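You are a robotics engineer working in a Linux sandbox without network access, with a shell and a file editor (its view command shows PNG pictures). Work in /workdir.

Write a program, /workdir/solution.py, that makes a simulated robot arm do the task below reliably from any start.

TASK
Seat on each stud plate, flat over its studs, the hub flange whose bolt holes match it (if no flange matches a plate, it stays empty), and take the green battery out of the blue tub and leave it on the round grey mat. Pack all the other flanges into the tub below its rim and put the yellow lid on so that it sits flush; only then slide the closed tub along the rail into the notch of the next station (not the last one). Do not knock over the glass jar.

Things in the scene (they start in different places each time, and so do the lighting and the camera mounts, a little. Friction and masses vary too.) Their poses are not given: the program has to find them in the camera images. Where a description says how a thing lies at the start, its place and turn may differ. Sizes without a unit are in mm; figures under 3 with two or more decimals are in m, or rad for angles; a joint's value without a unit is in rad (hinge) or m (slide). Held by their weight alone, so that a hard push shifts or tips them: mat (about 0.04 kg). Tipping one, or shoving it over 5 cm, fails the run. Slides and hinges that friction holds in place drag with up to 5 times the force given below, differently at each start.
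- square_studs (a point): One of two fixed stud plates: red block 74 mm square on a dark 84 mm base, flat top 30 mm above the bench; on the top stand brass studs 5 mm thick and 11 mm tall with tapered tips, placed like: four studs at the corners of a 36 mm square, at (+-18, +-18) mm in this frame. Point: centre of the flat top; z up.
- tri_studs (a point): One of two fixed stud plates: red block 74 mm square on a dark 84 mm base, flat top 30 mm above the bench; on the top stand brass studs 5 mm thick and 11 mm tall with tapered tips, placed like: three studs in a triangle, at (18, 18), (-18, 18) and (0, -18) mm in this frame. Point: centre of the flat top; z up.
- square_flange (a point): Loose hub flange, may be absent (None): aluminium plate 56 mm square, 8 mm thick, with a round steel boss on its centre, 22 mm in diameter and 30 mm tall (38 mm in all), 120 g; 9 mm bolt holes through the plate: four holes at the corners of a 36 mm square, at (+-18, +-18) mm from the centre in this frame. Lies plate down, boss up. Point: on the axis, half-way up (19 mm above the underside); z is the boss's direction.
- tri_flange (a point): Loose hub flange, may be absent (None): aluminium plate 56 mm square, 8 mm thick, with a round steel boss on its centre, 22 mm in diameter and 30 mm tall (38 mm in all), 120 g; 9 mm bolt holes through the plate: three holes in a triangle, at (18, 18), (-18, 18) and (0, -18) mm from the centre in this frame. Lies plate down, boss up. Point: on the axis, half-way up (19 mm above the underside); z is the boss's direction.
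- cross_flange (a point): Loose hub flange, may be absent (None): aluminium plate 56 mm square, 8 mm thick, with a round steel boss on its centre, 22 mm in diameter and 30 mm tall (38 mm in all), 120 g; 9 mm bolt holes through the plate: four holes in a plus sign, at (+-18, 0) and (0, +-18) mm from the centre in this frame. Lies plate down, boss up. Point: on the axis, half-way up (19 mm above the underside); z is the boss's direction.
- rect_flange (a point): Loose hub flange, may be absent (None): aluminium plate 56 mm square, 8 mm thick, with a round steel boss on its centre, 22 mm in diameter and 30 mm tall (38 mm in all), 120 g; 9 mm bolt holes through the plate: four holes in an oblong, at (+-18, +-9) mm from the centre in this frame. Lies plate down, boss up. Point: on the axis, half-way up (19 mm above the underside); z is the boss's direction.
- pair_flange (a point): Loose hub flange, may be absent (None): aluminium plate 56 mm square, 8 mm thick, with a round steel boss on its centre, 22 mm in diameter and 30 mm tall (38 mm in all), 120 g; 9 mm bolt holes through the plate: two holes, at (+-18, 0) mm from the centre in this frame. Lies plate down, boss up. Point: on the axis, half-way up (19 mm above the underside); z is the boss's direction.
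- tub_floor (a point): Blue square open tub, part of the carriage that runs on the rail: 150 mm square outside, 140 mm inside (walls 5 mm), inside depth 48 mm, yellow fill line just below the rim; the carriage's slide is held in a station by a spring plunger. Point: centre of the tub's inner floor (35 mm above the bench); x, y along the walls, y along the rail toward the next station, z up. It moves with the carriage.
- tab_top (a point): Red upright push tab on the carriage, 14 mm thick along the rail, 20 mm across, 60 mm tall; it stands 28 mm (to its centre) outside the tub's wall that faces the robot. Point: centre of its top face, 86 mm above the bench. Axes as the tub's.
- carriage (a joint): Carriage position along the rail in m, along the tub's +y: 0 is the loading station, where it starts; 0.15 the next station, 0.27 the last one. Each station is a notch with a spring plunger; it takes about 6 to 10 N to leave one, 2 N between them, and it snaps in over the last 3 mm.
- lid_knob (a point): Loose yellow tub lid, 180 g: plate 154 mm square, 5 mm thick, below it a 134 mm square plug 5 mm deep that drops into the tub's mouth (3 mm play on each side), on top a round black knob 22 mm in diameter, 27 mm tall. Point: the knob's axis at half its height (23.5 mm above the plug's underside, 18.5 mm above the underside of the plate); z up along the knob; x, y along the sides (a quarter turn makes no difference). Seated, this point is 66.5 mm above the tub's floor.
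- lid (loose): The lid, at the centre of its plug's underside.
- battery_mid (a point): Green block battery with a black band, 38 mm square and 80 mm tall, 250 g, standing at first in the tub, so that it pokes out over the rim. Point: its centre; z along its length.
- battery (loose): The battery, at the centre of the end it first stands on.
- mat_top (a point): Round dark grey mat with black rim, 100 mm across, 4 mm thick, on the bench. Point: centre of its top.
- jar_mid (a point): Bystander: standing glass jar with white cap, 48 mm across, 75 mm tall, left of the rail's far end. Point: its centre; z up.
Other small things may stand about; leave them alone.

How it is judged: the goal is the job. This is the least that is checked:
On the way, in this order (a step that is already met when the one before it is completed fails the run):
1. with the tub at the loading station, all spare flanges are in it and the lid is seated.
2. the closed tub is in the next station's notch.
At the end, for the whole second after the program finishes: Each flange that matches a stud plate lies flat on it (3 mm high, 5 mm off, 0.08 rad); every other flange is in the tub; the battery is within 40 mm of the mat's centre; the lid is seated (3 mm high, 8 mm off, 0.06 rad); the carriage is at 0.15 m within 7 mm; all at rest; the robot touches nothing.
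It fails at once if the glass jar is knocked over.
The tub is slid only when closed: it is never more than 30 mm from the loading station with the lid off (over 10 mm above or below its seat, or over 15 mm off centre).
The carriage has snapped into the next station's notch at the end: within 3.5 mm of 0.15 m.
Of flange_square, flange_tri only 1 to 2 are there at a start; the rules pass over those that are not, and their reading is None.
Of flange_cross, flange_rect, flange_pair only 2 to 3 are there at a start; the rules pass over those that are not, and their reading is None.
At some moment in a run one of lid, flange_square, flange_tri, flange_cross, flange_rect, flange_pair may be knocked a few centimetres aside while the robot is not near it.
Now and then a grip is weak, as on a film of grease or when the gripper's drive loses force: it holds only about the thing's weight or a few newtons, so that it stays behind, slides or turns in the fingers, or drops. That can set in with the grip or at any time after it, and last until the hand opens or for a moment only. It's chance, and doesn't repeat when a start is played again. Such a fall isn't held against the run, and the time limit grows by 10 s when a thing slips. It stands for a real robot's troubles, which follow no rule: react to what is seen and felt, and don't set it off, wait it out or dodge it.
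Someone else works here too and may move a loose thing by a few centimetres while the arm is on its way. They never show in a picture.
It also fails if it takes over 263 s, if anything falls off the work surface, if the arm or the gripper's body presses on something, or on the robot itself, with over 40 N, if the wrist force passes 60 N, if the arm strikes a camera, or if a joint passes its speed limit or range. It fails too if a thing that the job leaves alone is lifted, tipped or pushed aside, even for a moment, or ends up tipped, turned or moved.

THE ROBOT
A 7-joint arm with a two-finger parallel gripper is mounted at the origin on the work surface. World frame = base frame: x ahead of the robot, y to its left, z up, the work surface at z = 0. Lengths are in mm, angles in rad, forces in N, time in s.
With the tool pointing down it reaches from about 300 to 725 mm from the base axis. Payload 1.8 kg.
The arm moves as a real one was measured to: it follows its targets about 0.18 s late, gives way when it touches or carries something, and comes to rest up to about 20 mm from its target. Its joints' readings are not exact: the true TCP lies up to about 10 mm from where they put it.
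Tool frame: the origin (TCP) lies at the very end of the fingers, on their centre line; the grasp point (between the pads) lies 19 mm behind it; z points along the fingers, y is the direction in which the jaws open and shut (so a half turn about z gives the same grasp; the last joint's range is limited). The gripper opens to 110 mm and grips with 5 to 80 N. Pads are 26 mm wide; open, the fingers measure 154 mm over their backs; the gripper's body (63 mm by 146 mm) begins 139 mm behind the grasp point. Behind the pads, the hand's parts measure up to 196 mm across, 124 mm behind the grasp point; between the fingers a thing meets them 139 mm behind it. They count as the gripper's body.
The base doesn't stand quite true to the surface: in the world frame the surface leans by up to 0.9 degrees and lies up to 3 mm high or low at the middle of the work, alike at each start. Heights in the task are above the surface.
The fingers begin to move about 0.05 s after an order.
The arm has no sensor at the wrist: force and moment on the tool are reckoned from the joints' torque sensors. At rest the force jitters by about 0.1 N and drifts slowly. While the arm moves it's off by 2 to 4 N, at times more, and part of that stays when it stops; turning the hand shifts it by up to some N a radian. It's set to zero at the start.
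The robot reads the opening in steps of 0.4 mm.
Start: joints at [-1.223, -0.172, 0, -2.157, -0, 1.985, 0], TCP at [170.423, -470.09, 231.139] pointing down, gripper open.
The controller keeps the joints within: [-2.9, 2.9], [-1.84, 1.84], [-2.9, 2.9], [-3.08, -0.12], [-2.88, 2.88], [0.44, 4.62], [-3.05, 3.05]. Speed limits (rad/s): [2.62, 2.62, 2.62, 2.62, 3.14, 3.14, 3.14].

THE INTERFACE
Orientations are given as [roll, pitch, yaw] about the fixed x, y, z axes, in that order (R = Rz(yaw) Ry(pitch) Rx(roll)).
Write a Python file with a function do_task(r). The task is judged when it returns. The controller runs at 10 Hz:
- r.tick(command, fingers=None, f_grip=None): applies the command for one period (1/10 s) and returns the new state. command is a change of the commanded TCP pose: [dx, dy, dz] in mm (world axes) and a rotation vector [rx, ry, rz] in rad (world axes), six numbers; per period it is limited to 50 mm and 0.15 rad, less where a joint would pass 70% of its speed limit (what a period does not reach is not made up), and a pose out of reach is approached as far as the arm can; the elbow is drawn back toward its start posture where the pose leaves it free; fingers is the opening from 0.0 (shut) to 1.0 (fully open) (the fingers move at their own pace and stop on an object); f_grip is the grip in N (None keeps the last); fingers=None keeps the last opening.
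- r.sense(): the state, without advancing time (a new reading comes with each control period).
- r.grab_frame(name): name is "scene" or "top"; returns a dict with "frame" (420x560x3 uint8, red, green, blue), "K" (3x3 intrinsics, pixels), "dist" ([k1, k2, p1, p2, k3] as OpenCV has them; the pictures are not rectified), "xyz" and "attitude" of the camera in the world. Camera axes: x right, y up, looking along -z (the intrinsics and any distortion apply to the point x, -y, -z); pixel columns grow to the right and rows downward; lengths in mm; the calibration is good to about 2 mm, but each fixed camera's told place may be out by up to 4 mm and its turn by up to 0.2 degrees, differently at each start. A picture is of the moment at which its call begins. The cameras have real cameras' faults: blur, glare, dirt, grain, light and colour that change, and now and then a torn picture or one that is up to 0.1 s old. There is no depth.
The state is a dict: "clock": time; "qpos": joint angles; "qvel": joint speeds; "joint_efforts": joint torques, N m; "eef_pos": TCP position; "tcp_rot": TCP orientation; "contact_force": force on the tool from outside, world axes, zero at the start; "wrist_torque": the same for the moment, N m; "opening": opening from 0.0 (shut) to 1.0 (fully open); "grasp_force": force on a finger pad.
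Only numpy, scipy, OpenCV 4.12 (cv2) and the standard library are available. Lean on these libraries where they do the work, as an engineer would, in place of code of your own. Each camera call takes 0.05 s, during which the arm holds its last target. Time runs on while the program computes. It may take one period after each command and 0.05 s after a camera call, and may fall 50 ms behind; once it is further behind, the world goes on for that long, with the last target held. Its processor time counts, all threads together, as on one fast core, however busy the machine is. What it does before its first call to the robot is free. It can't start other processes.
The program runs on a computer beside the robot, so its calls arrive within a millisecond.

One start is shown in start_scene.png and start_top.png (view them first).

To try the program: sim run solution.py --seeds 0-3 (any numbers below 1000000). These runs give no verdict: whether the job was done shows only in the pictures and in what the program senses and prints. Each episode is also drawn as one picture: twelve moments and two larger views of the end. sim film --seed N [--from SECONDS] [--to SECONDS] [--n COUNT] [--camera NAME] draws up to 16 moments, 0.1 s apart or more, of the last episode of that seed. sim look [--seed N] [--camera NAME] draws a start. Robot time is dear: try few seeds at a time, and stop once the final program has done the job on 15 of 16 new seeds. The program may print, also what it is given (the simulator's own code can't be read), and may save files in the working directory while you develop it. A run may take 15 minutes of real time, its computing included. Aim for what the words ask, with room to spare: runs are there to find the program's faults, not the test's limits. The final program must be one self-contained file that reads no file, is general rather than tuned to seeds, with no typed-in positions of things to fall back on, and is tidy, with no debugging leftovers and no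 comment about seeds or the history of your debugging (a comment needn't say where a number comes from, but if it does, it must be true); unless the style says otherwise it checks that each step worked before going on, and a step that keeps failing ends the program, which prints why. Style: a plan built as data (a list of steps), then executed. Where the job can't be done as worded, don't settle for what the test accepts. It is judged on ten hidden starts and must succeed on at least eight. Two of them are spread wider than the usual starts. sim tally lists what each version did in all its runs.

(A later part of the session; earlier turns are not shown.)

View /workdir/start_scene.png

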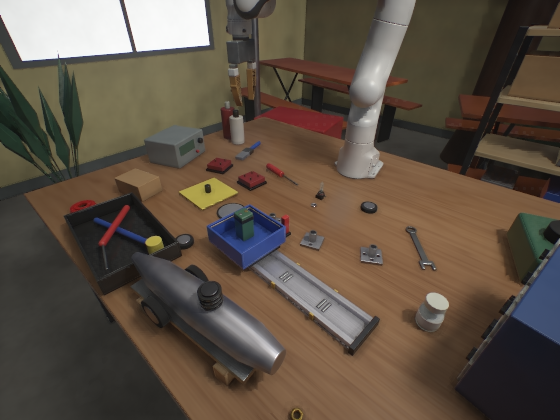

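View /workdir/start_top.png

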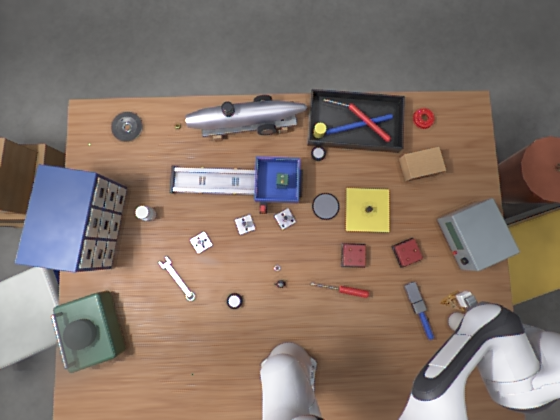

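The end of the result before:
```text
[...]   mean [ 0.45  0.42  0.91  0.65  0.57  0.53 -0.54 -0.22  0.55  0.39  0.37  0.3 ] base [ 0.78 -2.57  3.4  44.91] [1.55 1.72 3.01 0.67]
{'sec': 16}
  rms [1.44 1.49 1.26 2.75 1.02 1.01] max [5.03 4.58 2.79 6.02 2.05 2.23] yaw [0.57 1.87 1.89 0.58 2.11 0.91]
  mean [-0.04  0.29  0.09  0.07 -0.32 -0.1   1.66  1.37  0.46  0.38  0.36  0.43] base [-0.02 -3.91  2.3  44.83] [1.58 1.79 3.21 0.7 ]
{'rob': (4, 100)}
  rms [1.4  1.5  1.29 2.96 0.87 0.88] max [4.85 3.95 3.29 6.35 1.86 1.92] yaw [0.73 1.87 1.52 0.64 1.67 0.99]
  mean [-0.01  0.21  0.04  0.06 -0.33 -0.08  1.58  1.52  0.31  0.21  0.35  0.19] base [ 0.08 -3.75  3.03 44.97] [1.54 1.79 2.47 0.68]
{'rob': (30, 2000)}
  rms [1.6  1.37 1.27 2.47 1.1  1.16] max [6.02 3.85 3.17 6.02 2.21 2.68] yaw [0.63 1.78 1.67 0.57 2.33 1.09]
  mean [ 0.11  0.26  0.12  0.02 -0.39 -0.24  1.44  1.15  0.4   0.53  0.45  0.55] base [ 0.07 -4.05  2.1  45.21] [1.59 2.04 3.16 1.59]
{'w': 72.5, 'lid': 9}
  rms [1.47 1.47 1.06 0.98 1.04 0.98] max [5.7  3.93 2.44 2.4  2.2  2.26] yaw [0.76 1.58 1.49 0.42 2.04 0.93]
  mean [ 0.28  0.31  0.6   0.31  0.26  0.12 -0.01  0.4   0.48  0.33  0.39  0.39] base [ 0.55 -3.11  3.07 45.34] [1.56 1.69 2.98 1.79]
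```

```bash
cd /workdir; python3 - <<'E'
from ed import Ed
e=Ed('src/a_vision.py')
e.rep('BLUR = 0.6','BLUR = 0.55');e.rep('SECTORS = 8','SECTORS = 12');e.rep('9 * np.median(size) + 300','6 * np.median(size) + 150')
e.rep('def flange_shape','''def plain(faces, paint):
    """One colour for all these faces: a thin face with its own would take the background's."""
    return [(points, paint, layer) for points, _, layer in faces]


def flange_shape''')
e.between('PLATE = Shape','TUB = tub','''PLATE = Shape(plain(prism(oblong(84, 84), 0, 8, "", 0), "base")
              + prism(oblong(72.5, 72.5), 8, PLATE_TOP, "plate", 1))
''')
e.rep('walls(level(outer, TUB_RIM), level(inner, TUB_RIM), "rim", 4)','plain(walls(level(outer, TUB_RIM), level(inner, TUB_RIM), "", 4), "rim")');e.rep('"line", 2)','"line", 2, 1)')
e.rep('LID = Shape(prism(oblong(154, 154), 5, 10, "plate", 0) + ','LID = Shape(plain(prism(oblong(154, 154), 8.5, 10, "", 0), "plate")\n            + ')
e=Ed('src/b_world.py')
e.rep("""        greys = locate(BLANK_FLANGE, views, "grey", 8, oblong(56, 56), 3)
""","""        greys = [grey for grey in locate(BLANK_FLANGE, views[:1], "grey", 8, oblong(56, 56), 5)
                 if contrast(grey, views[:1]) > 0.8]
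""")
e.rep("""        self.tub = self.loading_station = fit(self.tub, views, covers=[battery])
""","""        self.tub = fit(self.tub, views, covers=[battery])
        self.tub = self.loading_station = fit(self.tub, views[1:], covers=[battery])
""")
e.rep("fit(self.tub, self.views, rail,","fit(self.tub, self.views[1:], rail,")
e.rep("""        self.plates = self.name_plates([fit(p, views, covers=self.covers()) for p in plates])
""","""        self.plates = self.name_plates([fit(plate, views, covers=self.covers() + [other])
                                        for plate, other in zip(plates, plates[::-1])])
""")
E
cat > src/c_arm.py <<'E'


# ---------------------------------------------------------------- the arm

# Length, offset and twist (in quarter turns) of each link, in modified Denavit-Hartenberg form.
LINKS = [(0, 333, 0), (0, 0, -1), (0, 316, 1), (82.5, 0, 1), (-82.5, 384, -1), (0, 0, 1), (88, 0, 1)]
TOOL_LENGTH = 241.0


def jacobian(joints, point):
    """Shift of a point on the hand and turn of the hand, per radian of each joint."""
    rot, origin, axes, origins = np.eye(3), np.zeros(3), [], []
    for (length, offset, twist), angle in zip(LINKS, joints):
        origin = origin + rot[:, 0] * length
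        rot = rot @ turn((twist * QUARTER, 0, 0)) @ about_z(angle)
        origin = origin + rot[:, 2] * offset
        axes.append(rot[:, 2])
        origins.append(origin)
    return np.vstack([np.cross(axes, point - np.array(origins)).T, np.transpose(axes)])


def pointing_down(yaw):
    return about_z(yaw) * (1, -1, -1)


def bearing(point):
    return np.arctan2(point[1], point[0])


Pose = namedtuple("Pose", "pos rot")


def difference(a, b):
    """The shift and turn that lead from pose b to pose a."""
    return np.r_[a.pos - b.pos, rotvec_of(a.rot @ b.rot.T)]


class Calibration:
    """Kalman filter for where the hand, and what it holds, truly are in the bench frame.

    Its state: seven joint offsets, the base's shift and turn, the cameras' scale error,
    a small error that changes from place to place, and the held thing's shift and yaw.
    """
    ARM, LOCAL, HELD = slice(0, 17), slice(14, 17), slice(17, 21)
    SPREAD = np.r_[[0.008] * 7, 4, 4, 3, 0.005, 0.005, 0.003, 0.003, 1.2, 1.2, 0.7, [1] * 4]

    def __init__(self, base):
        self.shift, self.rot = base[:3], turn(base[3:])
        self.x = np.zeros(len(self.SPREAD))
        self.cov = np.diag(self.SPREAD ** 2)

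    def slopes(self, state, point, held=False):
        """How the pose of a point on the hand, or on the held thing, depends on the state."""
        base = np.block([[np.eye(3), np.cross(np.eye(3), point).T], [np.zeros((3, 3)), np.eye(3)]])
        in_hand = np.zeros((6, 4))
        if held:
            in_hand[:3, :3] = Rotation.from_euler("xyz", state["tcp_rot"]).as_matrix()
            in_hand[5, 3] = 1
        return np.c_[jacobian(state["qpos"], point), base, np.r_[point[:2], 0, 0, 0, 0],
                     np.eye(6, 3), in_hand]

    def pose(self, state):
        error = self.slopes(state, state["eef_pos"]) @ self.x
        rot = self.rot @ Rotation.from_euler("xyz", state["tcp_rot"]).as_matrix()
        return Pose(self.rot @ state["eef_pos"] + self.shift + error[:3], turn(error[3:]) @ rot)

    def surprise(self, slopes, error, noise):
        spread = slopes @ self.cov @ slopes.T + np.diag(np.square(noise))
        return float(np.sqrt(error @ np.linalg.solve(spread, error)))

    def observe(self, slopes, error, noise):
        """Take in a measurement; one that is far from what was expected counts for less."""
        doubt = max(1.0, self.surprise(slopes, error, noise) / 3) ** 2
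        spread = (slopes @ self.cov @ slopes.T + np.diag(np.square(noise))) * doubt
        gain = np.linalg.solve(spread, slopes @ self.cov).T
        self.x = self.x + gain @ error
        self.cov = self.cov - gain @ slopes @ self.cov

    def forget(self, part, spread, kept=0.0):
        """Let a part of the state fade towards zero, with the given spread."""
        self.x[part] *= kept
        self.cov[part] *= kept
        self.cov[:, part] *= kept
        self.cov[part, part] += (1 - kept ** 2) * np.diag(np.square(spread))

    def travel(self, distance):
        self.forget(self.LOCAL, self.SPREAD[self.LOCAL], np.exp(-distance / 500))

    def allow_for_slip(self):
        self.cov[self.HELD, self.HELD] += np.diag(np.square([3, 0.3, 6, 0.2]))


class Arm:
    """Position control in the bench frame, on top of the robot's soft and sticky joints."""
    LAG = np.array([0.2, 0.6, 0.2])  # Share of a command that shows 3, 2 and 1 periods later.
    PENDING = np.cumsum(LAG)
    GAIN = 0.7
    JOINT_STIFFNESS = np.diag([40.0, 30, 50, 25, 35, 25, 10])
    TOOL_STIFFNESS = np.diag([4e-4] * 3 + [15.0] * 3)
    FRICTION = np.array([0.18, 1.05, 0.2, 0.87, 0.5, 0.8, 0.4])  # N m to break a joint loose.

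    def __init__(self, robot, base):
        self.robot = robot
        self.calibration = Calibration(base)
        self.state = robot.sense()
        self.pose = self.home = self.calibration.pose(self.state)
        self.fingers, self.grip = MAX_OPENING, 20.0
        self.held = self.held_width = None
        self.torque = np.zeros(7)
        self.restart(self.pose)

    @property
    def target(self):
        return self.targets[-1]

    @property
    def opening(self):
        return self.state["opening"] * MAX_OPENING

    @property
    def force(self):
        return self.state["contact_force"]

    def restart(self, target):
        """Begin anew from rest: all earlier commands have taken effect."""
        self.targets = deque([target] * 4, 4)
        self.commands = deque([np.zeros(6)] * 4, 4)
        self.corrections = deque([np.zeros(6)] * 3, 3)
        self.preloads = deque([np.zeros(7)] * 3, 3)

    def send(self, command):
        to_base = self.calibration.rot.T
        self.state = self.robot.tick(np.r_[to_base @ command[:3], to_base @ command[3:]],
                                     self.fingers / MAX_OPENING, self.grip)
        self.pose = self.calibration.pose(self.state)

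    def error(self):
        """Where the hand should be by now, less where it is."""
        return self.LAG @ [difference(target, self.pose) for target in list(self.targets)[:3]]

    def step(self, target, firm=FREE):
        """One period towards the target; errors are corrected only in the firm directions.

        Each joint that has to move is first loaded up to the torque at which it breaks loose.
        """
        if self.robot.sense()["clock"] > self.state["clock"] + 0.15:
            self.state = self.robot.sense()
            self.restart(self.target)
        before = self.pose = self.calibration.pose(self.state)
        joints = self.state["qpos"]
        advance = difference(target, self.target)
        error = firm.T @ firm @ (self.error() - self.PENDING @ self.corrections)

        motion = jacobian(joints, before.pos)
        inverse = np.linalg.pinv(motion)
        wrist = jacobian(joints, before.pos - TOOL_LENGTH * before.rot[:, 2])
        stiffness = self.JOINT_STIFFNESS + wrist.T @ self.TOOL_STIFFNESS @ wrist
        wanted = inverse @ (error + 2 * advance)
        lacking = self.FRICTION * np.sign(wanted) - self.torque - self.PENDING @ self.preloads
        preload = motion @ np.linalg.solve(
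            stiffness, 0.6 * ramp(np.abs(wanted), 0.0005, 0.002) * lacking)

        self.targets.append(target)
        self.corrections.append(self.GAIN * np.clip(error, -MAX_CORRECTION, MAX_CORRECTION))
        self.preloads.append(stiffness @ inverse @ preload)
        self.commands.append(advance + self.corrections[-1] + preload)
        self.send(self.commands[-1])

        moved, turned = difference(self.pose, before), self.state["qpos"] - joints
        torque = self.torque + stiffness @ inverse @ (self.LAG @ list(self.commands)[:3] - moved)
        self.torque = np.where(np.abs(turned) > 1.5e-4, self.FRICTION * np.sign(turned),
                               np.clip(torque, -self.FRICTION, self.FRICTION))
        self.calibration.travel(np.linalg.norm(moved[:3]))
        LOG(self)
        if self.held and self.opening < self.held_width - 4:
            self.held = None
            raise StepFailed("it slipped out of the fingers")

    def follow(self, path, limit=22.0):
        """Run along a list of poses; back off and give up if the hand meets something."""
        rest = self.force
        for pose in path:
            self.step(pose)
            if np.linalg.norm(self.force - rest) > limit:
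                self.give_way(rest)
                raise StepFailed("the hand met something on its way")

    def give_way(self, rest):
        for _ in range(6):
            self.send(np.r_[np.clip(0.6 * (self.force - rest), -12, 12), 0, 0, 0])
        self.restart(Pose(self.pose.pos, self.target.rot))

    def line(self, pos, yaw=None, speed=150.0, limit=22.0):
        """A straight move with a smooth start and stop."""
        start, start_yaw = self.target.pos, yaw_of(self.target.rot)
        twist = 0.0 if yaw is None else wrap(yaw - start_yaw)
        seconds = max(np.linalg.norm(pos - start) / speed, abs(twist) / 0.8) + 0.15
        self.follow([Pose(start + (pos - start) * u, pointing_down(start_yaw + twist * u))
                     for u in ease(seconds)], limit)

    def swing(self, pos, yaw, height):
        """Rise to a height, swing round the base to above the place, and sink to it."""
        start, start_yaw = self.target.pos, yaw_of(self.target.rot)
        first, last = max(height, start[2]), max(height, pos[2])
        wrists = [wrap(start_yaw - bearing(start)), wrap(yaw - bearing(pos))]
        ends = np.array([(bearing(start), np.hypot(*start[:2]), wrists[0], first),
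                         (bearing(pos), np.hypot(*pos[:2]), wrists[1], last)])
        sweep, stretch, twist, climb = ends[1] - ends[0]
        across = ease(0.35 + max(np.linalg.norm([sweep * ends[:, 1].mean(), stretch, climb]) / 330,
                                 abs(sweep + twist) / 0.95, abs(twist) / 1.2))
        rise, sink = (ease(0.25 + gap / 220) if gap > 1 else np.ones(2)
                      for gap in (first - start[2], last - pos[2]))
        across = np.r_[np.zeros(len(rise) - 2), across, np.ones(len(sink) - 1)]
        rise = np.r_[rise, np.ones(len(across) - len(rise))]
        sink = np.r_[np.zeros(len(across) - len(sink)), sink]
        path = []
        for up, u, down in zip(rise, across, sink):
            angle, radius, wrist, z = ends[0] + (ends[1] - ends[0]) * u
            z += (start[2] - first) * (1 - up) + (pos[2] - last) * down
            path.append(Pose(np.array([radius * np.cos(angle), radius * np.sin(angle), z]),
                             pointing_down(angle + wrist)))
        self.follow(path)

    def settle(self, within=1.0):
        """Hold the target until the hand rests on it."""
        for count in range(16):
            before = self.pose.pos
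            self.step(self.target)
            error = difference(self.target, self.pose)
            if (count and np.hypot(*error[:2]) < within and abs(error[2]) < 1.5 * within
                    and np.abs(error[3:]).max() < 0.012 * within
                    and np.linalg.norm(self.pose.pos - before) < 0.7 * within):
                break
        DEBUG('  settle', count, error * [1, 1, 1, 1e3, 1e3, 1e3])

    def touch_down(self, lowest, press=4.0, speed=20.0):
        """Sink until something pushes back, then ease off. False if nothing does."""
        forces = deque([self.force[2]] * 8, 8)
        rest, pressed = self.force[2], 0
        while pressed < 2 and self.pose.pos[2] > lowest and self.target.pos[2] > lowest - 35:
            push = self.force[2] - rest
            if push < 1.2 and self.error()[2] > -2:
                forces.append(self.force[2])
                rest = np.median(forces)
            firm = FREE[[0, 1, 3, 4, 5]] if push < 2.5 else FREE[[3, 4]]
            self.step(Pose(self.target.pos - UP * speed / 10, self.target.rot), firm)
            pressed = pressed + 1 if self.force[2] - rest > press else 0
        DEBUG('  touch', self.pose.pos, self.error()[:3], self.force[2] - rest)
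        self.send(np.r_[0, 0, self.pose.pos[2] - self.target.pos[2], 0, 0, 0])
        self.restart(Pose(self.pose.pos, self.target.rot))
        return pressed >= 2

    def move_fingers(self, opening, pace=8.0):
        """Move the fingers gently, while the arm is left free to give way."""
        self.fingers = self.opening
        while self.fingers != opening and self.fingers > self.opening - 3 * pace:
            self.fingers = float(np.clip(opening, self.fingers - pace, self.fingers + pace))
            self.send(np.zeros(6))
        self.fingers = opening
        for _ in range(2):
            self.send(np.zeros(6))
        self.restart(Pose(self.pose.pos, self.target.rot))

    def close_on(self, width, grip):
        self.grip = grip
        self.move_fingers(0.0)
        DEBUG('  grip', self.opening, self.state["grasp_force"])
        if abs(self.opening - width) > 3.5:
            raise StepFailed(f"the fingers closed to {self.opening:.0f} mm, not {width:.0f} mm")

    def let_go(self):
        self.held = None
        if self.fingers < self.opening:
            self.move_fingers(min(self.opening + 12, MAX_OPENING), pace=6.0)

    def observe(self, point, directions, error, noise, held=False):
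        """Tell the calibration how far a point is from where it was thought to be."""
        slopes = directions @ self.calibration.slopes(self.state, point, held)
        error = np.atleast_1d(error)
        DEBUG('  obs', 'held' if held else 'hand', error * np.where(np.array(noise) < .1, 100, 1), self.calibration.surprise(slopes, error, noise))
        if held and self.calibration.surprise(slopes, error, noise) > 4:
            self.calibration.allow_for_slip()
        self.calibration.observe(slopes, error, noise)
        self.pose = self.calibration.pose(self.state)

    def take(self, thing, certain):
        """Note that the thing, centred by the closing fingers, is now in the hand."""
        offset = (thing.pos - self.pose.pos) @ self.pose.rot
        upright = pointing_down(yaw_of(self.pose.rot))
        self.held = replace(thing, pos=offset * (1, 0, 1), rot=upright.T @ thing.rot)
        self.held_width = self.opening
        self.calibration.forget(Calibration.HELD, [10, 0.4, 10, 0.2])
        directions = np.array([np.r_[self.pose.rot[:, 0], 0, 0, 0], FREE[2], FREE[5]])
        self.observe(thing.pos, directions, np.zeros(3),
                     np.array([0.8, 0.3, 0.015]) * (1 if certain else 6), held=True)

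    def in_hand(self):
        """The held thing, in the bench frame."""
        *shift, yaw = self.calibration.x[Calibration.HELD]
        return replace(self.held, pos=self.pose.pos + self.pose.rot @ (self.held.pos + shift),
                       rot=about_z(yaw) @ self.pose.rot @ self.held.rot)

    def hand_for(self, goal):
        """Position and yaw of the hand that bring the held thing to the goal."""
        thing = self.in_hand()
        yaw = yaw_of(goal.rot @ thing.rot.T @ self.pose.rot)
        return goal.pos - pointing_down(yaw) @ self.pose.rot.T @ (thing.pos - self.pose.pos), yaw


def ease(seconds):
    """Progress from 0 to 1, one value per control period: speeding up, steady, slowing down."""
    count = max(2, int(np.ceil(seconds * 10)))
    speed = np.minimum(np.minimum(np.arange(count), np.arange(count)[::-1]) + 0.6, 4.5)
    return np.cumsum(speed) / speed.sum()
E
cat > src/d_task.py <<'E'


# ---------------------------------------------------------------- actions

# How a thing is gripped: where on it the fingertips go, how wide it is there, the force,
# and the height of the face on it which the fingertips may feel for first.
Grip = namedtuple("Grip", "point width force ledge")
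FLANGE_GRIP = Grip((0, 0, 12), 22.0, 45.0, 8.0)
LID_GRIP = Grip((0, 0, 13), 22.0, 55.0, 10.0)
BATTERY_GRIP = Grip((0, 0, 52), 38.0, 45.0, None)

TRAVEL_HEIGHT = TAB_TOP + 20
SLOTS = [(-31.0, 32.5), (-31.0, -32.5), (31.0, 32.5), (31.0, -32.5)]


class Workcell:
    """The robot, its cameras and what is known of the bench."""

    def __init__(self, robot):
        self.robot = robot
        self.cameras = {}
        self.world = World([self.view("top", 3), self.view("scene", 7)])
        self.arm = Arm(robot, self.world.base)
        self.sight_hand(self.world.views[1], noise=2.5)

    # ---- looking

    def view(self, name, count):
        """The median of a few frames, brought to one brightness."""
        frames = [self.robot.grab_frame(name) for _ in range(count)]
        camera = self.cameras.setdefault(name, Camera.told(frames[0]))
        levels = [frame["frame"][::4, ::4].mean() + 1 for frame in frames]
        images = [cv2.convertScaleAbs(frame["frame"], alpha=np.median(levels) / brightness)
                  for frame, brightness in zip(frames, levels)]
        image = np.sort(images, axis=0)[count // 2]
        SHOT(self, name, frames[0], image)
        return View(camera, image)

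    def survey(self):
        """Take the arm out of the cameras' way and find everything again."""
        arm = self.arm
        if arm.held:
            arm.touch_down(0.0, speed=35.0)
        arm.let_go()
        if np.linalg.norm(arm.target.pos - arm.home.pos) > 1:
            arm.swing(arm.home.pos, yaw_of(arm.home.rot), self.clear_height())
        for _ in range(2):
            arm.step(arm.target)
        self.world.update([self.view("top", 3), self.view("scene", 3)])

    def glance(self):
        """A scene picture with the arm at rest, from which the hand's place is corrected."""
        view = self.view("scene", 3)._replace(backdrop=self.world.views[1].image)
        self.arm.send(np.zeros(6))
        self.sight_hand(view)
        return view

    def sight_hand(self, view, noise=1.1):
        arm = self.arm
        hand = Thing(hand_shape(arm.opening), *arm.pose)
        mark = hand.point((0, 0, -120))
        across = np.c_[view.camera.across_ray(mark), np.zeros((2, 3))]
        covers = [Thing(WRIST, *arm.pose)] + self.world.covers(*self.world.loose)
        slopes = across @ arm.calibration.slopes(arm.state, mark)
        start = hand
        if np.trace(slopes @ arm.calibration.cov @ slopes.T) > 16:
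            patch = Patch(view, hand, covers, margin=6)
            start = min((hand.moved(np.array([a, b]) @ across)
                         for a in (-6, 0, 6) for b in (-6, 0, 6)), key=patch.misfit)
        seen = fit(start, [view], across, covers)
        DEBUG('  hand', seen.match)
        OVER(view, seen)
        if seen.match > 0.15:
            arm.observe(mark, across, across @ difference(seen, hand), [noise] * 2)

    def finger_covers(self):
        return [Thing(Shape(finger_faces(self.arm.opening, side)), *self.arm.pose)
                for side in (-1, 1)]

    def sight_held(self):
        """Correct the held thing's place from a scene picture, which is returned."""
        arm, view = self.arm, self.glance()
        thing = arm.in_hand()
        free = np.vstack([np.c_[view.camera.across_ray(thing.pos), np.zeros((2, 3))], FREE[5]])
        covers = self.finger_covers() + self.world.covers(*self.world.loose)
        seen = fit(thing, [view], free, covers)
        if seen.match < 0.4:
            lower = [fit(thing.moved(-drop * FREE[2]), [view], free, covers) for drop in (8, 16)]
            seen = max([seen] + [s for s in lower if s.match > 0.45], key=lambda s: s.match)
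        DEBUG('  held', seen.match)
        OVER(view, seen)
        if seen.match > 0.25:
            pixel = np.linalg.norm(thing.pos - view.camera.pos) / view.camera.K[0, 0]
            radius = np.abs(thing.shape.points[:, 0]).max()
            noise = [0.25 * pixel, 0.25 * pixel, 0.25 * pixel / radius]
            arm.observe(thing.pos, free, free @ difference(seen, thing), noise, held=True)
        return view

    def has_moved(self, thing, view, covers):
        """Whether a thing's pixels in the scene view have changed since the last survey."""
        patch = Patch(view, thing, covers + self.finger_covers(), margin=4)
        if patch.visible < 0.35:
            return False
        before = self.world.views[1]
        then, now = (contrast(thing, [v], covers + self.finger_covers()) for v in (before, view))
        shifts = [fit(thing, [View(v.camera, v.image)], SHIFT, covers + self.finger_covers(),
                      rounds=4).pos for v in (before, view)]
        DEBUG('  moved?', then, now, apart(*shifts))
        return now < 0.75 * then or apart(*shifts) > 4.5

    # ---- choosing how to hold things

    def clear_height(self, *but):
        """The height above which nothing on the bench is in the way."""
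        tops = [thing.point(thing.shape.points)[:, 2].max()
                for name, thing in self.world.loose.items() if name not in but]
        return max(TRAVEL_HEIGHT, max(tops) + 20)

    def obstacles(self, but):
        """Points along the upper edges of everything except the named thing."""
        world = self.world
        rim = [(u, v, TUB_RIM) for side in (-75, -70, 70, 75) for along in range(-75, 76, 5)
               for u, v in ((side, along), (along, side))]
        others = [world.tab, world.jar, *world.plates.values()]
        others += [thing for name, thing in world.loose.items() if name != but]
        edges = [(thing.shape.points + np.roll(thing.shape.points, 1, 0) * k) / (1 + k)
                 for thing in others for k in (0, 1)]
        return np.vstack([world.tub.point(rim)]
                         + [thing.point(e) for thing, e in zip(np.repeat(others, 2), edges)])

    def choose_grasp(self, name, thing, tip, yaws, goals, width):
        """The hand's yaw and the goal that leave the fingers most room and turn the wrist least."""
        points = self.obstacles(name)

        def cost(point, yaw, opening):
            x, y, z = ((points - point) @ about_z(yaw)).T
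            backs = opening / 2 + np.interp(z, *zip(*FINGER_PROFILE)) + 2
            room = np.maximum(np.abs(x) - 13, np.abs(y) - backs)[z > 0].min(initial=99)
            wrist = abs(wrap(yaw - bearing(point)))
            return 0.03 * max(0, 12 - room) ** 2 + 0.4 * wrist ** 2 + 100 * (wrist > 2.5)

        def total(choice):
            yaw, goal = choice
            twist = yaw_of(goal.rot @ thing.rot.T)
            return (cost(tip, yaw, width + 20)
                    + cost(goal.point(thing.local(tip)), yaw + twist, width + 10))

        return min(((yaw, goal) for yaw in yaws for goal in goals), key=total)

    # ---- picking up and putting down

    def pick(self, name, grip, goals):
        """Pick a thing up so that it can be brought to one of the goals; returns that goal."""
        arm, seen = self.arm, self.world.loose[name]
        thing, tip = seen, seen.point(grip.point)
        yaws = thing.yaw + np.arange(16) * np.pi / 8
        square = seen.tilt < 0.04
        if name == "battery" and seen.tilt > 0.8:
            tip = seen.point((0, 0, 40)) - 10 * UP
            yaws = bearing(seen.rot[:, 2]) + np.array([0, np.pi])
        elif name == "battery":
            yaws = yaws[::4]
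        elif not square:
            # Jaws that close along the lean of a round boss set it upright.
            tip = seen.point(np.add(grip.point, 7 * UP))
            yaws = bearing(seen.rot[:, 2]) + np.array([-QUARTER, QUARTER])
            thing = replace(seen, pos=tip - np.add(grip.point, 7 * UP), rot=about_z(seen.yaw))
        yaw, goal = self.choose_grasp(name, thing, tip, yaws, goals, grip.width)

        top = seen.point(seen.shape.points)[:, 2].max()
        cramped = name in PATTERNS and self.world.over_tub(tip)
        arm.fingers = grip.width + (14 if cramped else 22)
        arm.swing(at_height(tip, top + 28), yaw, self.clear_height())
        arm.settle(2.0)
        if self.has_moved(seen, self.glance(), self.world.covers(name)):
            raise StepFailed("it was moved while the hand was on its way")
        arm.settle(1.5)
        if square and grip.ledge:
            self.feel_for_ledge(tip, thing.pos[2] + grip.ledge)
        arm.line(tip, speed=70, limit=10)
        arm.settle(1.3)
        arm.close_on(grip.width, grip.force)
        arm.take(thing, certain=square)
        return goal

    def feel_for_ledge(self, tip, height):
        """Set the open fingertips on a face of known height, which fixes the hand's height."""
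        arm = self.arm
        arm.line(at_height(tip, height + 9), speed=80, limit=10)
        if not arm.touch_down(height - 12) or abs(arm.pose.pos[2] - height) > 10:
            raise StepFailed("the fingertips did not find it where it was seen")
        arm.observe(arm.pose.pos, FREE[[2]], height - arm.pose.pos[2], [0.6])

    def bring(self, goal, above, within):
        pos, yaw = self.arm.hand_for(goal)
        self.arm.line(pos + above * UP, yaw, speed=80, limit=12)
        self.arm.settle(within)

    def carry(self, name, goal, above):
        """Carry the held thing to a height above its goal, and look at it there."""
        arm = self.arm
        thing = arm.in_hand()
        hang = arm.pose.pos[2] - thing.point(thing.shape.points)[:, 2].min(initial=thing.pos[2])
        pos, yaw = arm.hand_for(goal)
        arm.swing(pos + above * UP, yaw, self.clear_height(name) + hang)
        arm.settle(1.5)
        return self.sight_held()

    def lower(self, goal, press=4.0):
        """Lower the held thing until it stands on something; returns its height above the goal."""
        arm = self.arm
        if not arm.touch_down(arm.hand_for(goal)[0][2] - 10, press):
            raise StepFailed("nothing was felt where it should stand")
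        return arm.in_hand().pos[2] - goal.pos[2]

    def note_height(self, error):
        self.arm.observe(self.arm.in_hand().pos, FREE[[2]], -error, [0.7], held=True)

    def leave(self, name, goal):
        thing = self.arm.in_hand()
        rot = about_z(yaw_of(thing.rot @ goal.rot.T)) @ goal.rot
        self.world.loose[name] = replace(thing, pos=at_height(thing.pos, goal.pos[2]), rot=rot)
        DEBUG('  leave', thing.pos, difference(thing, goal) * [1, 1, 1, 100, 100, 100])
        self.arm.let_go()

    def put_down(self, name, goal):
        self.bring(goal, 7, 2.0)
        height = self.lower(goal)
        if abs(height) < 5:
            self.note_height(height)
        self.leave(name, goal)

    def insert(self, name, goal, lip):
        """Lower the held thing into a seat that is lip deep, trying round about if it stays up."""
        sideways = self.cameras["scene"].across_ray(goal.pos)[0]
        away = np.cross(UP, sideways)
        for a, s in [(0, 0), (0, 0), (3, 0), (-3, 0), (0, 3), (0, -3), (6, 0), (-6, 0)]:
            self.bring(replace(goal, pos=goal.pos + a * away + s * sideways), lip + 6, 0.8)
            height = self.lower(goal, press=6.0)
            DEBUG('  INSERT', a, s, height)
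            if height < lip / 2:
                self.note_height(height)
                return self.leave(name, goal)
            self.note_height(height - lip)
            self.bring(goal, lip + 6, 1.5)
            self.sight_held()
        raise StepFailed("it does not go into its seat")

    # ---- the steps of the job and their checks

    def move_battery(self):
        world = self.world
        battery = world.loose["battery"]
        lying = battery.tilt > 0.8
        rot = about_z(battery.yaw)
        if lying:
            rot = turn(np.cross(battery.rot[:, 2], UP) * (battery.tilt - QUARTER)) @ battery.rot

        def goal_on_mat(rot):
            # Keep to the side of the mat that is away from the track of the tab.
            gap = world.tab_place[0] - world.tub.local(world.mat.pos)[0]
            spot = world.mat.pos - world.tub.rot[:, 0] * np.clip(65 - gap, 0, 15)
            pos = spot - rot @ (0, 0, 25)
            return replace(battery, pos=at_height(pos, MAT_TOP + 19 * lying), rot=rot)

        goals = [goal_on_mat(about_z(k * np.pi / 8) @ rot) for k in range(16)]
        goal = self.pick("battery", BATTERY_GRIP, goals)
        view = self.carry("battery", goal, 45)
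        self.put_down("battery", goal)

    def battery_on_mat(self):
        battery = self.world.loose["battery"]
        lowest = battery.point(battery.shape.points)[:, 2].min()
        return lowest < MAT_TOP + 6 and all(
            apart(battery.point((0, 0, z)), self.world.mat.pos) < 32 for z in (0, 40))

    def pack(self, name):
        world = self.world
        others = [world.loose[other] for other in world.flanges if other != name]

        def crowding(slot):
            gaps = [np.abs(world.tub.local(other.pos)[:2] - slot).max() for other in others]
            return max(0, 59 - min(gaps))

        spot = world.tub.point((*min(SLOTS, key=crowding), TUB_FLOOR))
        goals = [replace(world.loose[name], pos=spot, rot=world.tub.rot @ about_z(k * QUARTER))
                 for k in range(4)]
        goal = self.pick(name, FLANGE_GRIP, goals)
        above_rim = TUB_RIM - TUB_FLOOR + 20
        self.carry(name, goal, above_rim)
        self.bring(goal, above_rim - 8, 1.3)
        self.put_down(name, goal)

    def in_tub(self, name):
        flange = self.world.loose[name]
        return (self.world.over_tub(flange.pos, 48)
                and flange.point(flange.shape.points)[:, 2].max() < LID_SEAT - 1)

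    def packed(self, name):
        """In the tub, and in a corner of it if room is still needed for others."""
        world = self.world
        flange = world.loose[name]
        corners = world.tub.local(flange.point(level(oblong(56, 56), 0)))[:, :2]
        in_corner = (corners * np.sign(corners.mean(0))).min() > -1.5
        return self.in_tub(name) and (in_corner or all(map(self.in_tub, world.spares)))

    def seat(self, name):
        plate, flange = self.world.plates[name], self.world.loose[name]
        goals = [replace(flange, pos=at_height(plate.pos, PLATE_TOP),
                         rot=plate.rot @ about_z(k * QUARTER))
                 for k in range(0, 4, DISTINCT_TURNS[name])]
        goal = self.pick(name, FLANGE_GRIP, goals)
        self.carry(name, goal, STUD_HEIGHT + 20)
        self.insert(name, goal, STUD_HEIGHT)

    def seated(self, name):
        plate, flange = self.world.plates[name], self.world.loose[name]
        twist = wrap(flange.yaw - plate.yaw, QUARTER * DISTINCT_TURNS[name])
        return (apart(flange.pos, plate.pos) < 4.5 and abs(flange.pos[2] - PLATE_TOP) < 4
                and flange.tilt < 0.1 and abs(twist) < 0.15)

    def close_tub(self):
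        tub, lid = self.world.tub, self.world.loose["lid"]
        goals = [replace(lid, pos=at_height(tub.pos, LID_SEAT), rot=tub.rot @ about_z(k * QUARTER))
                 for k in range(4)]
        goal = self.pick("lid", LID_GRIP, goals)
        self.carry("lid", goal, 25)
        self.insert("lid", goal, TUB_RIM - LID_SEAT)

    def closed(self):
        tub, lid = self.world.tub, self.world.loose["lid"]
        DEBUG('  closed?', tub.local(lid.pos), wrap(lid.yaw - tub.yaw, QUARTER), lid.tilt)
        return (self.world.over_tub(lid.pos, 5.5) and abs(lid.pos[2] - LID_SEAT) < 3
                and lid.tilt < 0.03 and abs(wrap(lid.yaw - tub.yaw, QUARTER)) < 0.06)

    def slide_tub(self):
        arm, world = self.arm, self.world
        rail, distance = world.tub.rot[:, 1], STATION - world.travel
        tip = world.tab.point((-2, 0, TAB_TOP - 24))
        arm.fingers = 38.0
        arm.swing(at_height(tip, TAB_TOP + 25), world.tub.yaw, self.clear_height())
        arm.settle(2.0)
        if self.has_moved(world.loose["lid"], self.glance(), []):
            raise StepFailed("the lid was moved while the hand was on its way")
        arm.settle(1.5)
        arm.line(tip, speed=70, limit=10)
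        arm.settle()
        arm.close_on(14.0, 50.0)

        start, rest = arm.target, arm.force
        firm = np.vstack([np.r_[rail, 0, 0, 0], FREE[2:]])
        for u in np.r_[ease(0.5 + abs(distance) / 50), np.ones(15)]:
            arm.step(Pose(start.pos + rail * distance * u, start.rot), firm)
            arrived = u == 1 and abs((arm.target.pos - arm.pose.pos) @ rail) < 0.5
            if arrived or np.linalg.norm(arm.force - rest) > 45:
                break
        moved = rail * ((arm.pose.pos - start.pos) @ rail)
        DEBUG('  slid', moved, arm.force - rest)
        arm.give_way(rest)
        DEBUG('  slid', (arm.pose.pos - start.pos) @ rail, arm.force - rest)
        world.shift_tub(moved)
        arm.let_go()

    def at_next_station(self):
        DEBUG('  travel', self.world.travel)
        return abs(self.world.travel - STATION) < 2.2


# ---------------------------------------------------------------- the plan

Step = namedtuple("Step", "title action check args", defaults=[()])
MAX_TRIES = 5


def make_plan(world):
    plan = [Step("put the battery on the mat", Workcell.move_battery, Workcell.battery_on_mat)]
    plan += [Step(f"pack the {name} flange", Workcell.pack, Workcell.packed, (name,))
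             for name in world.spares]
    plan += [Step(f"seat the {name} flange", Workcell.seat, Workcell.seated, (name,))
             for name in world.flanges if name in world.plates]
    return plan + [Step("put the lid on", Workcell.close_tub, Workcell.closed),
                   Step("slide the tub", Workcell.slide_tub, Workcell.at_next_station)]


def execute(plan, cell):
    """Always do the first step whose check fails, so that one that came undone is done again."""
    tries = Counter()
    while step := next((s for s in plan if not s.check(cell, *s.args)), None):
        tries[step] += 1
        if tries[step] > MAX_TRIES:
            raise StepFailed(f"could not {step.title} in {MAX_TRIES} tries")
        print(f"{cell.robot.sense()['clock']:5.1f} s: {step.title}")
        try:
            step.action(cell, *step.args)
        except StepFailed as reason:
            print(f"         failed: {reason}")
        survey_patiently(cell)


def survey_patiently(cell):
    for _ in range(2):
        try:
            return cell.survey()
        except StepFailed as reason:
            print(f"         looking again: {reason}")
    cell.survey()


def do_task(r):
    try:
        cell = Workcell(r)
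        execute(make_plan(cell.world), cell)
        print(f"{r.sense()['clock']:5.1f} s: done, and every step checked")
    except StepFailed as reason:
        print(f"Stopped: {reason}")
E
python3 - <<'E'
from ed import Ed
Ed('src/a_vision.py').rep("import namedtuple","import Counter, deque, namedtuple")
e=Ed('src/c_arm.py');e.rep("TOOL_LENGTH = 241.0\n","TOOL_LENGTH = 241.0\nMAX_CORRECTION = np.repeat([8.0, 0.04], 3)\n")
e.rep("ARM, LOCAL, HELD = slice(0, 17), slice","LOCAL, HELD = slice")
Ed('src/b_world.py').rep("    def update(self",'''    def shift_tub(self, shift):
        """Expect the tub, and all that is in it or on it, to have moved."""
        for name, thing in self.loose.items():
            if self.over_tub(thing.pos):
                self.loose[name] = replace(thing, pos=thing.pos + shift)
        self.tub = replace(self.tub, pos=self.tub.pos + shift)

    def update(self''')
E
cat > dbg_tail.py <<'E'

import pickle, os, traceback
np.set_printoptions(precision=1, suppress=True, linewidth=200)
_L=[];_S=[];_O=[];_T=[];_R=[None];_print=print
def print(*a): _print(*a); _T.append(' '.join(map(str,a)))
def DEBUG(*a): _T.append('%6.1f '%_R[0].sense()['clock']+' '.join('%.2f'%x if isinstance(x,(float,np.floating)) else str(x) for x in a))
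def LOG(a): _L.append((a.state['clock'],a.target.pos,a.pose.pos,a.error(),a.force,a.opening,a.state['grasp_force'],a.state['qpos'],a.commands[-1]))
def SHOT(c,name,f,im): _S.append((c.robot.sense()['clock'],name,{**f,'frame':im}))
def OVER(v,t):
    s=t.shape;px=v.camera.project(t.point(s.points));f=((t.local(v.camera.pos)-s.centres)*s.normals).sum(1)>0
    _O.append((len(_S)-1,[px[s.bounds[i]:s.bounds[i+1]] for i in np.flatnonzero(f)]))
_do=do_task
def do_task(r):
    _R[0]=r
    try: _do(r)
    except Exception: print(traceback.format_exc())
    finally:
        n='run_%.3f'%_S[0][2]['xyz'][0];_print('LOGNAME',n)
        open('d/'+n+'.txt','w').write('\n'.join(_T)+'\n');pickle.dump((_L,_S[:85],_O),open('d/'+n+'.pkl','wb'))
E
cat > go.sh <<'E'
#!/bin/bash
# builds dev.py (with logging) and solution.py (without); runs dev.py on the seeds given
cd /workdir; cat src/*.py dbg_tail.py > dev.py; cat src/*.py | grep -vE '^\s*(DEBUG|LOG|SHOT|OVER)\(' > solution.py
[ -z "$1" ] && exit
sim run dev.py --seeds $1 > o.txt; grep -v -e LOGNAME -e 'drawn,' -e printed: o.txt
python3 - <<'P'
import re,os
for b in re.split(r'(?m)^(?=seed \d+:)',open('o.txt').read()):
    m=re.match(r'seed (\d+):.*?LOGNAME (\S+)',b,re.S)
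    if m:
        for x in('txt','pkl'): os.rename(f'd/{m[2]}.{x}',f'd/r{m[1]}.{x}')
P
E
chmod +x go.sh; ./go.sh 3; cat d/r3.txt | grep -v cand
```

```text
seed 3: ran (138.06 s, 7.61 s of it while the program computed)
  peaks (forces smoothed over 0.04 s; joint_speed as a share of its limit): {'wrist_N': 7.26, 'joint_speed': 0.48}; upsets: ['flange_cross was moved 25 mm at 3.8 s', 'flange_pair knocked at 32.2 s']
      2.1 s: put the battery on the mat
     21.4 s: pack the cross flange
     40.8 s: pack the rect flange
     60.1 s: pack the pair flange
             failed: the fingers closed to 17 mm, not 22 mm
     75.7 s: pack the pair flange
             failed: the fingers closed to 17 mm, not 22 mm
     91.5 s: pack the pair flange
             failed: the fingers closed to 17 mm, not 22 mm
    106.5 s: pack the pair flange
             failed: the fingers closed to 17 mm, not 22 mm
    121.7 s: pack the pair flange
             failed: the fingers closed to 17 mm, not 22 mm
    Stopped: could not pack the pair flange in 5 tries
1 run
   0.7 plates [1.5 1.5]
   2.1   hand 0.78
   2.1   obs hand [2.7 0.3] 0.42
  2.1 s: put the battery on the mat
   6.2   settle 12 [ 0.2  1.6  0.1  0.3 -2.   3.8]
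   6.5   hand 0.85
   6.5   obs hand [ 5.4 -0.2] 0.79
   6.5   moved? 0.93 0.94 0.38
   7.9   settle 13 [-0.2  1.   0.3  0.2 -0.3  3.5]
   9.1   settle 1 [-0.2 -0.1  0.7  0.8 -2.2  3. ]
  10.0   grip 35.74 44.98
  10.0   obs held [0. 0. 0.] 0.00
  13.4   settle 12 [ 1.3  0.2  0.7 -0.5 -2.4  0.4]
  13.6   hand 0.67
  13.6   obs hand [-0.2  1.5] 0.83
  13.6   held 0.87
  13.6   obs held [ 1.   4.  16.3] 3.99
  14.9   settle 5 [-1.3 -0.3 -0.6  0.4  1.8 -0.4]
  15.8   touch [431.3  24.9  53. ] [ 0.1 -0.3 -5.1] 7.65
  15.9   obs held [1.9] 1.36
  15.9   leave [430.8  24.9   3.5] [-0.1  0.3 -0.5  0.1  0.1  0. ]
  19.8   rest [431.9  25.6   4. ] [0.2 0.5 0.9] 0.01 0.66 0.67
  19.8   batt 1.00 0.93
  19.9   rest [539.5 -35.8   0. ] [-4.8  0.2 -5.3] 0.14 0.23 0.24
  20.2   rest [530.5 -14.3   0. ] [ 0.3  0.6 -0. ] 0.04 0.67 0.67
  20.3   rest [ 277.  -362.2    0. ] [-4.4  1.2  1.5] 0.38 0.53 0.62
  20.4   rest [ 231.9 -383.     0. ] [-1.6  3.9 -3.8] 0.47 0.25 0.43
  20.6   rest [265.5 208.    0. ] [ 0.  -0.4 -0.5] 0.11 0.57 0.58
  20.8   rest [ 734.1 -133.1    0. ] [-0.2  3.4 -2. ] 0.20 0.60 0.65
  21.0   rest [262.7 209.5   0. ] [ 3.8 -0.1  0.6] 0.12 0.54 0.56
  21.2   rest [ 288.4 -355.9    0. ] [-0.1  4.3  0.1] 0.16 0.52 0.53
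  21.3   rest [ 734.5 -134.4    0. ] [-1.7  5.4 -2.3] 0.22 0.57 0.66
 21.4 s: pack the cross flange
  24.9   settle 7 [-1.2  1.  -1.3  3.6  3.6 -2.3]
  25.1   hand 0.72
  25.1   obs hand [0.3 0.7] 0.41
  25.1   moved? 0.99 0.99 0.11
  25.5   settle 3 [-0.5  1.2 -1.   6.1  2.6 -2.9]
  26.9   touch [531.8 -13.5  11.4] [-1.1 -0.5 -2.4] 5.24
  27.0   obs hand [-3.3] 1.86
  27.8   settle 5 [-0.2  0.3  1.   2.6  1.1 -2.2]
  28.6   grip 18.57 45.00
  28.6   obs held [0. 0. 0.] 0.00
  31.7   settle 14 [ 1.4  0.3  0.8  1.5 -2.3  1.6]
  32.0   hand 0.64
  32.0   obs hand [0.2 0.3] 0.22
  32.0   held 0.77
  32.0   obs held [ 0.9 -2.5  5.5] 2.72
  32.7   settle 3 [-0.7  0.5  1.7  3.3 -2.  -4.4]
  33.9   settle 2 [ 1.6  0.7  1.8  2.3 -3.3  0.3]
  34.9   touch [648.2  69.5  47. ] [-0.5  0.  -9.4] 5.28
  35.0   obs held [-0.4] 0.34
  35.0   leave [650.2  71.4  35.2] [ 0.5 -0.1  0.2 -0.1 -0.2 -0.2]
  39.4   batt 1.00 0.93
  39.4   rest [650.9  71.7  35. ] [0.3 0.3 0. ] 0.04 0.74 0.75
  39.7   rest [466.4 367.2   0. ] [ 3.6  7.3 -5.3] 0.23 0.39 0.46
  39.9   rest [441.4 428.9   0. ] [0.5 0.3 0.2] 0.02 0.71 0.72
  40.0   rest [ 277.8 -362.     0. ] [-5.3  0.6  1.2] 0.39 0.53 0.62
  40.2   rest [ 231.9 -382.8    0. ] [-2.   4.1 -4.2] 0.50 0.24 0.42
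  40.3   rest [265.3 208.    0. ] [ 0.2 -0.2 -0.3] 0.11 0.57 0.58
  40.4   rest [ 734. -133.    0.] [-0.5  3.5 -2.1] 0.21 0.60 0.65
  40.6   rest [262.6 209.5   0. ] [ 4.  -0.2  0.8] 0.13 0.53 0.56
  40.8   rest [ 288.5 -360.2    0. ] [-7.  -0.5 -2.6] 0.26 0.53 0.58
 40.8 s: pack the rect flange
  45.3   settle 11 [-1.3  0.9 -1.   4.9  4.2  1.1]
  45.6   hand 0.61
  45.6   obs hand [ 1.  -0.1] 0.44
  45.6   moved? 0.96 0.95 0.02
  45.8   settle 1 [-0.6 -0.3 -0.6  2.8  2.8  1.1]
  47.4   touch [462.3 211.2   9.3] [-1.4 -0.4 -4.3] 5.64
  47.5   obs hand [-1.2] 0.90
  48.4   settle 6 [ 0.5  0.1  1.2  0.9 -0.8  0.3]
  49.2   grip 18.57 45.00
  49.2   obs held [0. 0. 0.] 0.00
  52.2   settle 8 [-1.1 -0.8 -0.4 -6.  -1.   3.3]
  52.4   hand 0.79
  52.4   obs hand [-1.  -0.4] 0.60
  52.4   held 0.82
  52.4   obs held [ 0.2 -4.4 -0.7] 3.27
  53.1   settle 3 [ 1.2 -0.1 -0.7 -0.3 -0.7 -0.7]
  54.2   settle 1 [ 0.7 -0.7  2.1 -2.6 -4.4  0. ]
  55.6   touch [652.    5.3  42.8] [ -0.6   0.5 -12. ] 5.83
  55.7   leave [651.5   6.1  30. ] [ 0.6 -0.5 -5.  -0.  -0.3 -0. ]
  59.9   batt 1.00 0.93
  60.0   rest [653.1  10.4  35. ] [ 0.3  0.4 -0.1] 0.04 0.66 0.67
 60.1 s: pack the pair flange
  65.6   settle 12 [ 1.4 -0.9  1.7  0.5 -1.8  1.7]
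  65.8   hand 0.79
  65.8   obs hand [4.5 0.8] 2.00
  65.8   moved? 0.94 0.93 0.20
  66.4   settle 5 [-1.3 -0.5  0.1 -1.5  2.5  0.4]
  68.1   touch [442.3 428.1   9.8] [-0.9  0.8 -6.8] 6.00
  68.2   obs hand [-1.7] 1.25
  69.1   settle 6 [-0.9 -0.7  1.  -0.2  0.4  0.1]
  69.9   grip 16.82 45.00
         failed: the fingers closed to 17 mm, not 22 mm
  75.4   batt 1.00 0.93
  75.6   rest [445.8 431.7   0. ] [0.9 0.2 0.7] 0.02 0.84 0.84
 75.7 s: pack the pair flange
  81.2   settle 12 [ 1.3 -0.7  1.3  0.4 -1.2  1.3]
  81.5   hand 0.63
  81.5   obs hand [0.1 1.7] 1.05
  81.5   moved? 0.95 0.94 0.04
  81.9   settle 3 [ 0.8  0.5  1.5  1.2 -0.8  0.8]
  83.6   touch [447.3 431.3   9.3] [-1.4  0.4 -6.3] 5.16
  83.7   obs hand [-1.2] 1.08
  85.0   settle 10 [ 0.3 -0.3  1.8  0.8 -1.5  0.2]
  85.8   grip 16.82 44.99
         failed: the fingers closed to 17 mm, not 22 mm
  91.3   batt 1.00 0.93
  91.5   rest [447.4 430.2   0. ] [0.9 0.1 1. ] 0.01 0.85 0.85
 91.5 s: pack the pair flange
  97.0   settle 12 [ 1.4 -0.7  1.3  0.5 -1.4  1.3]
  97.3   hand 0.60
  97.3   obs hand [-0.2  1.3] 0.85
  97.3   moved? 0.93 0.93 0.07
  97.5   settle 1 [ 1.2  0.7  1.8  1.3 -1.6  0.8]
  99.1   touch [448.6 429.7   9.2] [-1.3  0.5 -4.2] 5.42
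  99.2   obs hand [-1.] 0.99
 100.0   settle 5 [-0.1 -0.9  1.9 -1.3  0.   2. ]
 100.8   grip 16.82 45.00
         failed: the fingers closed to 17 mm, not 22 mm
 106.2   batt 1.00 0.93
 106.4   rest [449.7 429.    0. ] [0.9 0.2 0.4] 0.03 0.83 0.83
106.5 s: pack the pair flange
 112.0   settle 12 [ 1.4 -0.7  1.3  0.6 -1.5  1.3]
 112.3   hand 0.67
 112.3   obs hand [-0.2  1.1] 0.70
 112.3   moved? 0.93 0.92 0.05
 112.5   settle 1 [ 1.   0.7  1.8  1.4 -1.6  0.7]
 114.3   touch [450.8 428.3   8.6] [-1.1  0.7 -7.6] 5.93
 114.4   obs hand [-0.4] 0.39
 115.3   settle 5 [ 0.3 -0.6  1.6  0.3 -1.3  2.7]
 116.1   grip 16.82 45.00
         failed: the fingers closed to 17 mm, not 22 mm
 121.5   batt 1.00 0.93
 121.6   rest [451.  428.1   0. ] [0.5 0.1 0.4] 0.01 0.82 0.83
121.7 s: pack the pair flange
 127.1   settle 11 [ 1.   0.   1.1  1.2 -1.6  2.9]
 127.3   hand 0.67
 127.3   obs hand [-0.2  0.6] 0.42
 127.3   moved? 0.93 0.93 0.05
 127.5   settle 1 [ 0.9  0.2  1.8  0.9 -1.3  1.4]
 129.2   touch [452.4 427.6   8.7] [-1.4  0.5 -5.7] 5.11
 129.3   obs hand [-0.5] 0.50
 130.2   settle 5 [ 0.5 -0.5  1.6 -0.  -1.1  2.2]
 131.1   grip 16.82 45.00
         failed: the fingers closed to 17 mm, not 22 mm
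 136.5   batt 1.00 0.93
 136.6   rest [451.9 426.7   0. ] [0.1 0.1 0.2] 0.01 0.84 0.84
Stopped: could not pack the pair flange in 5 tries
```

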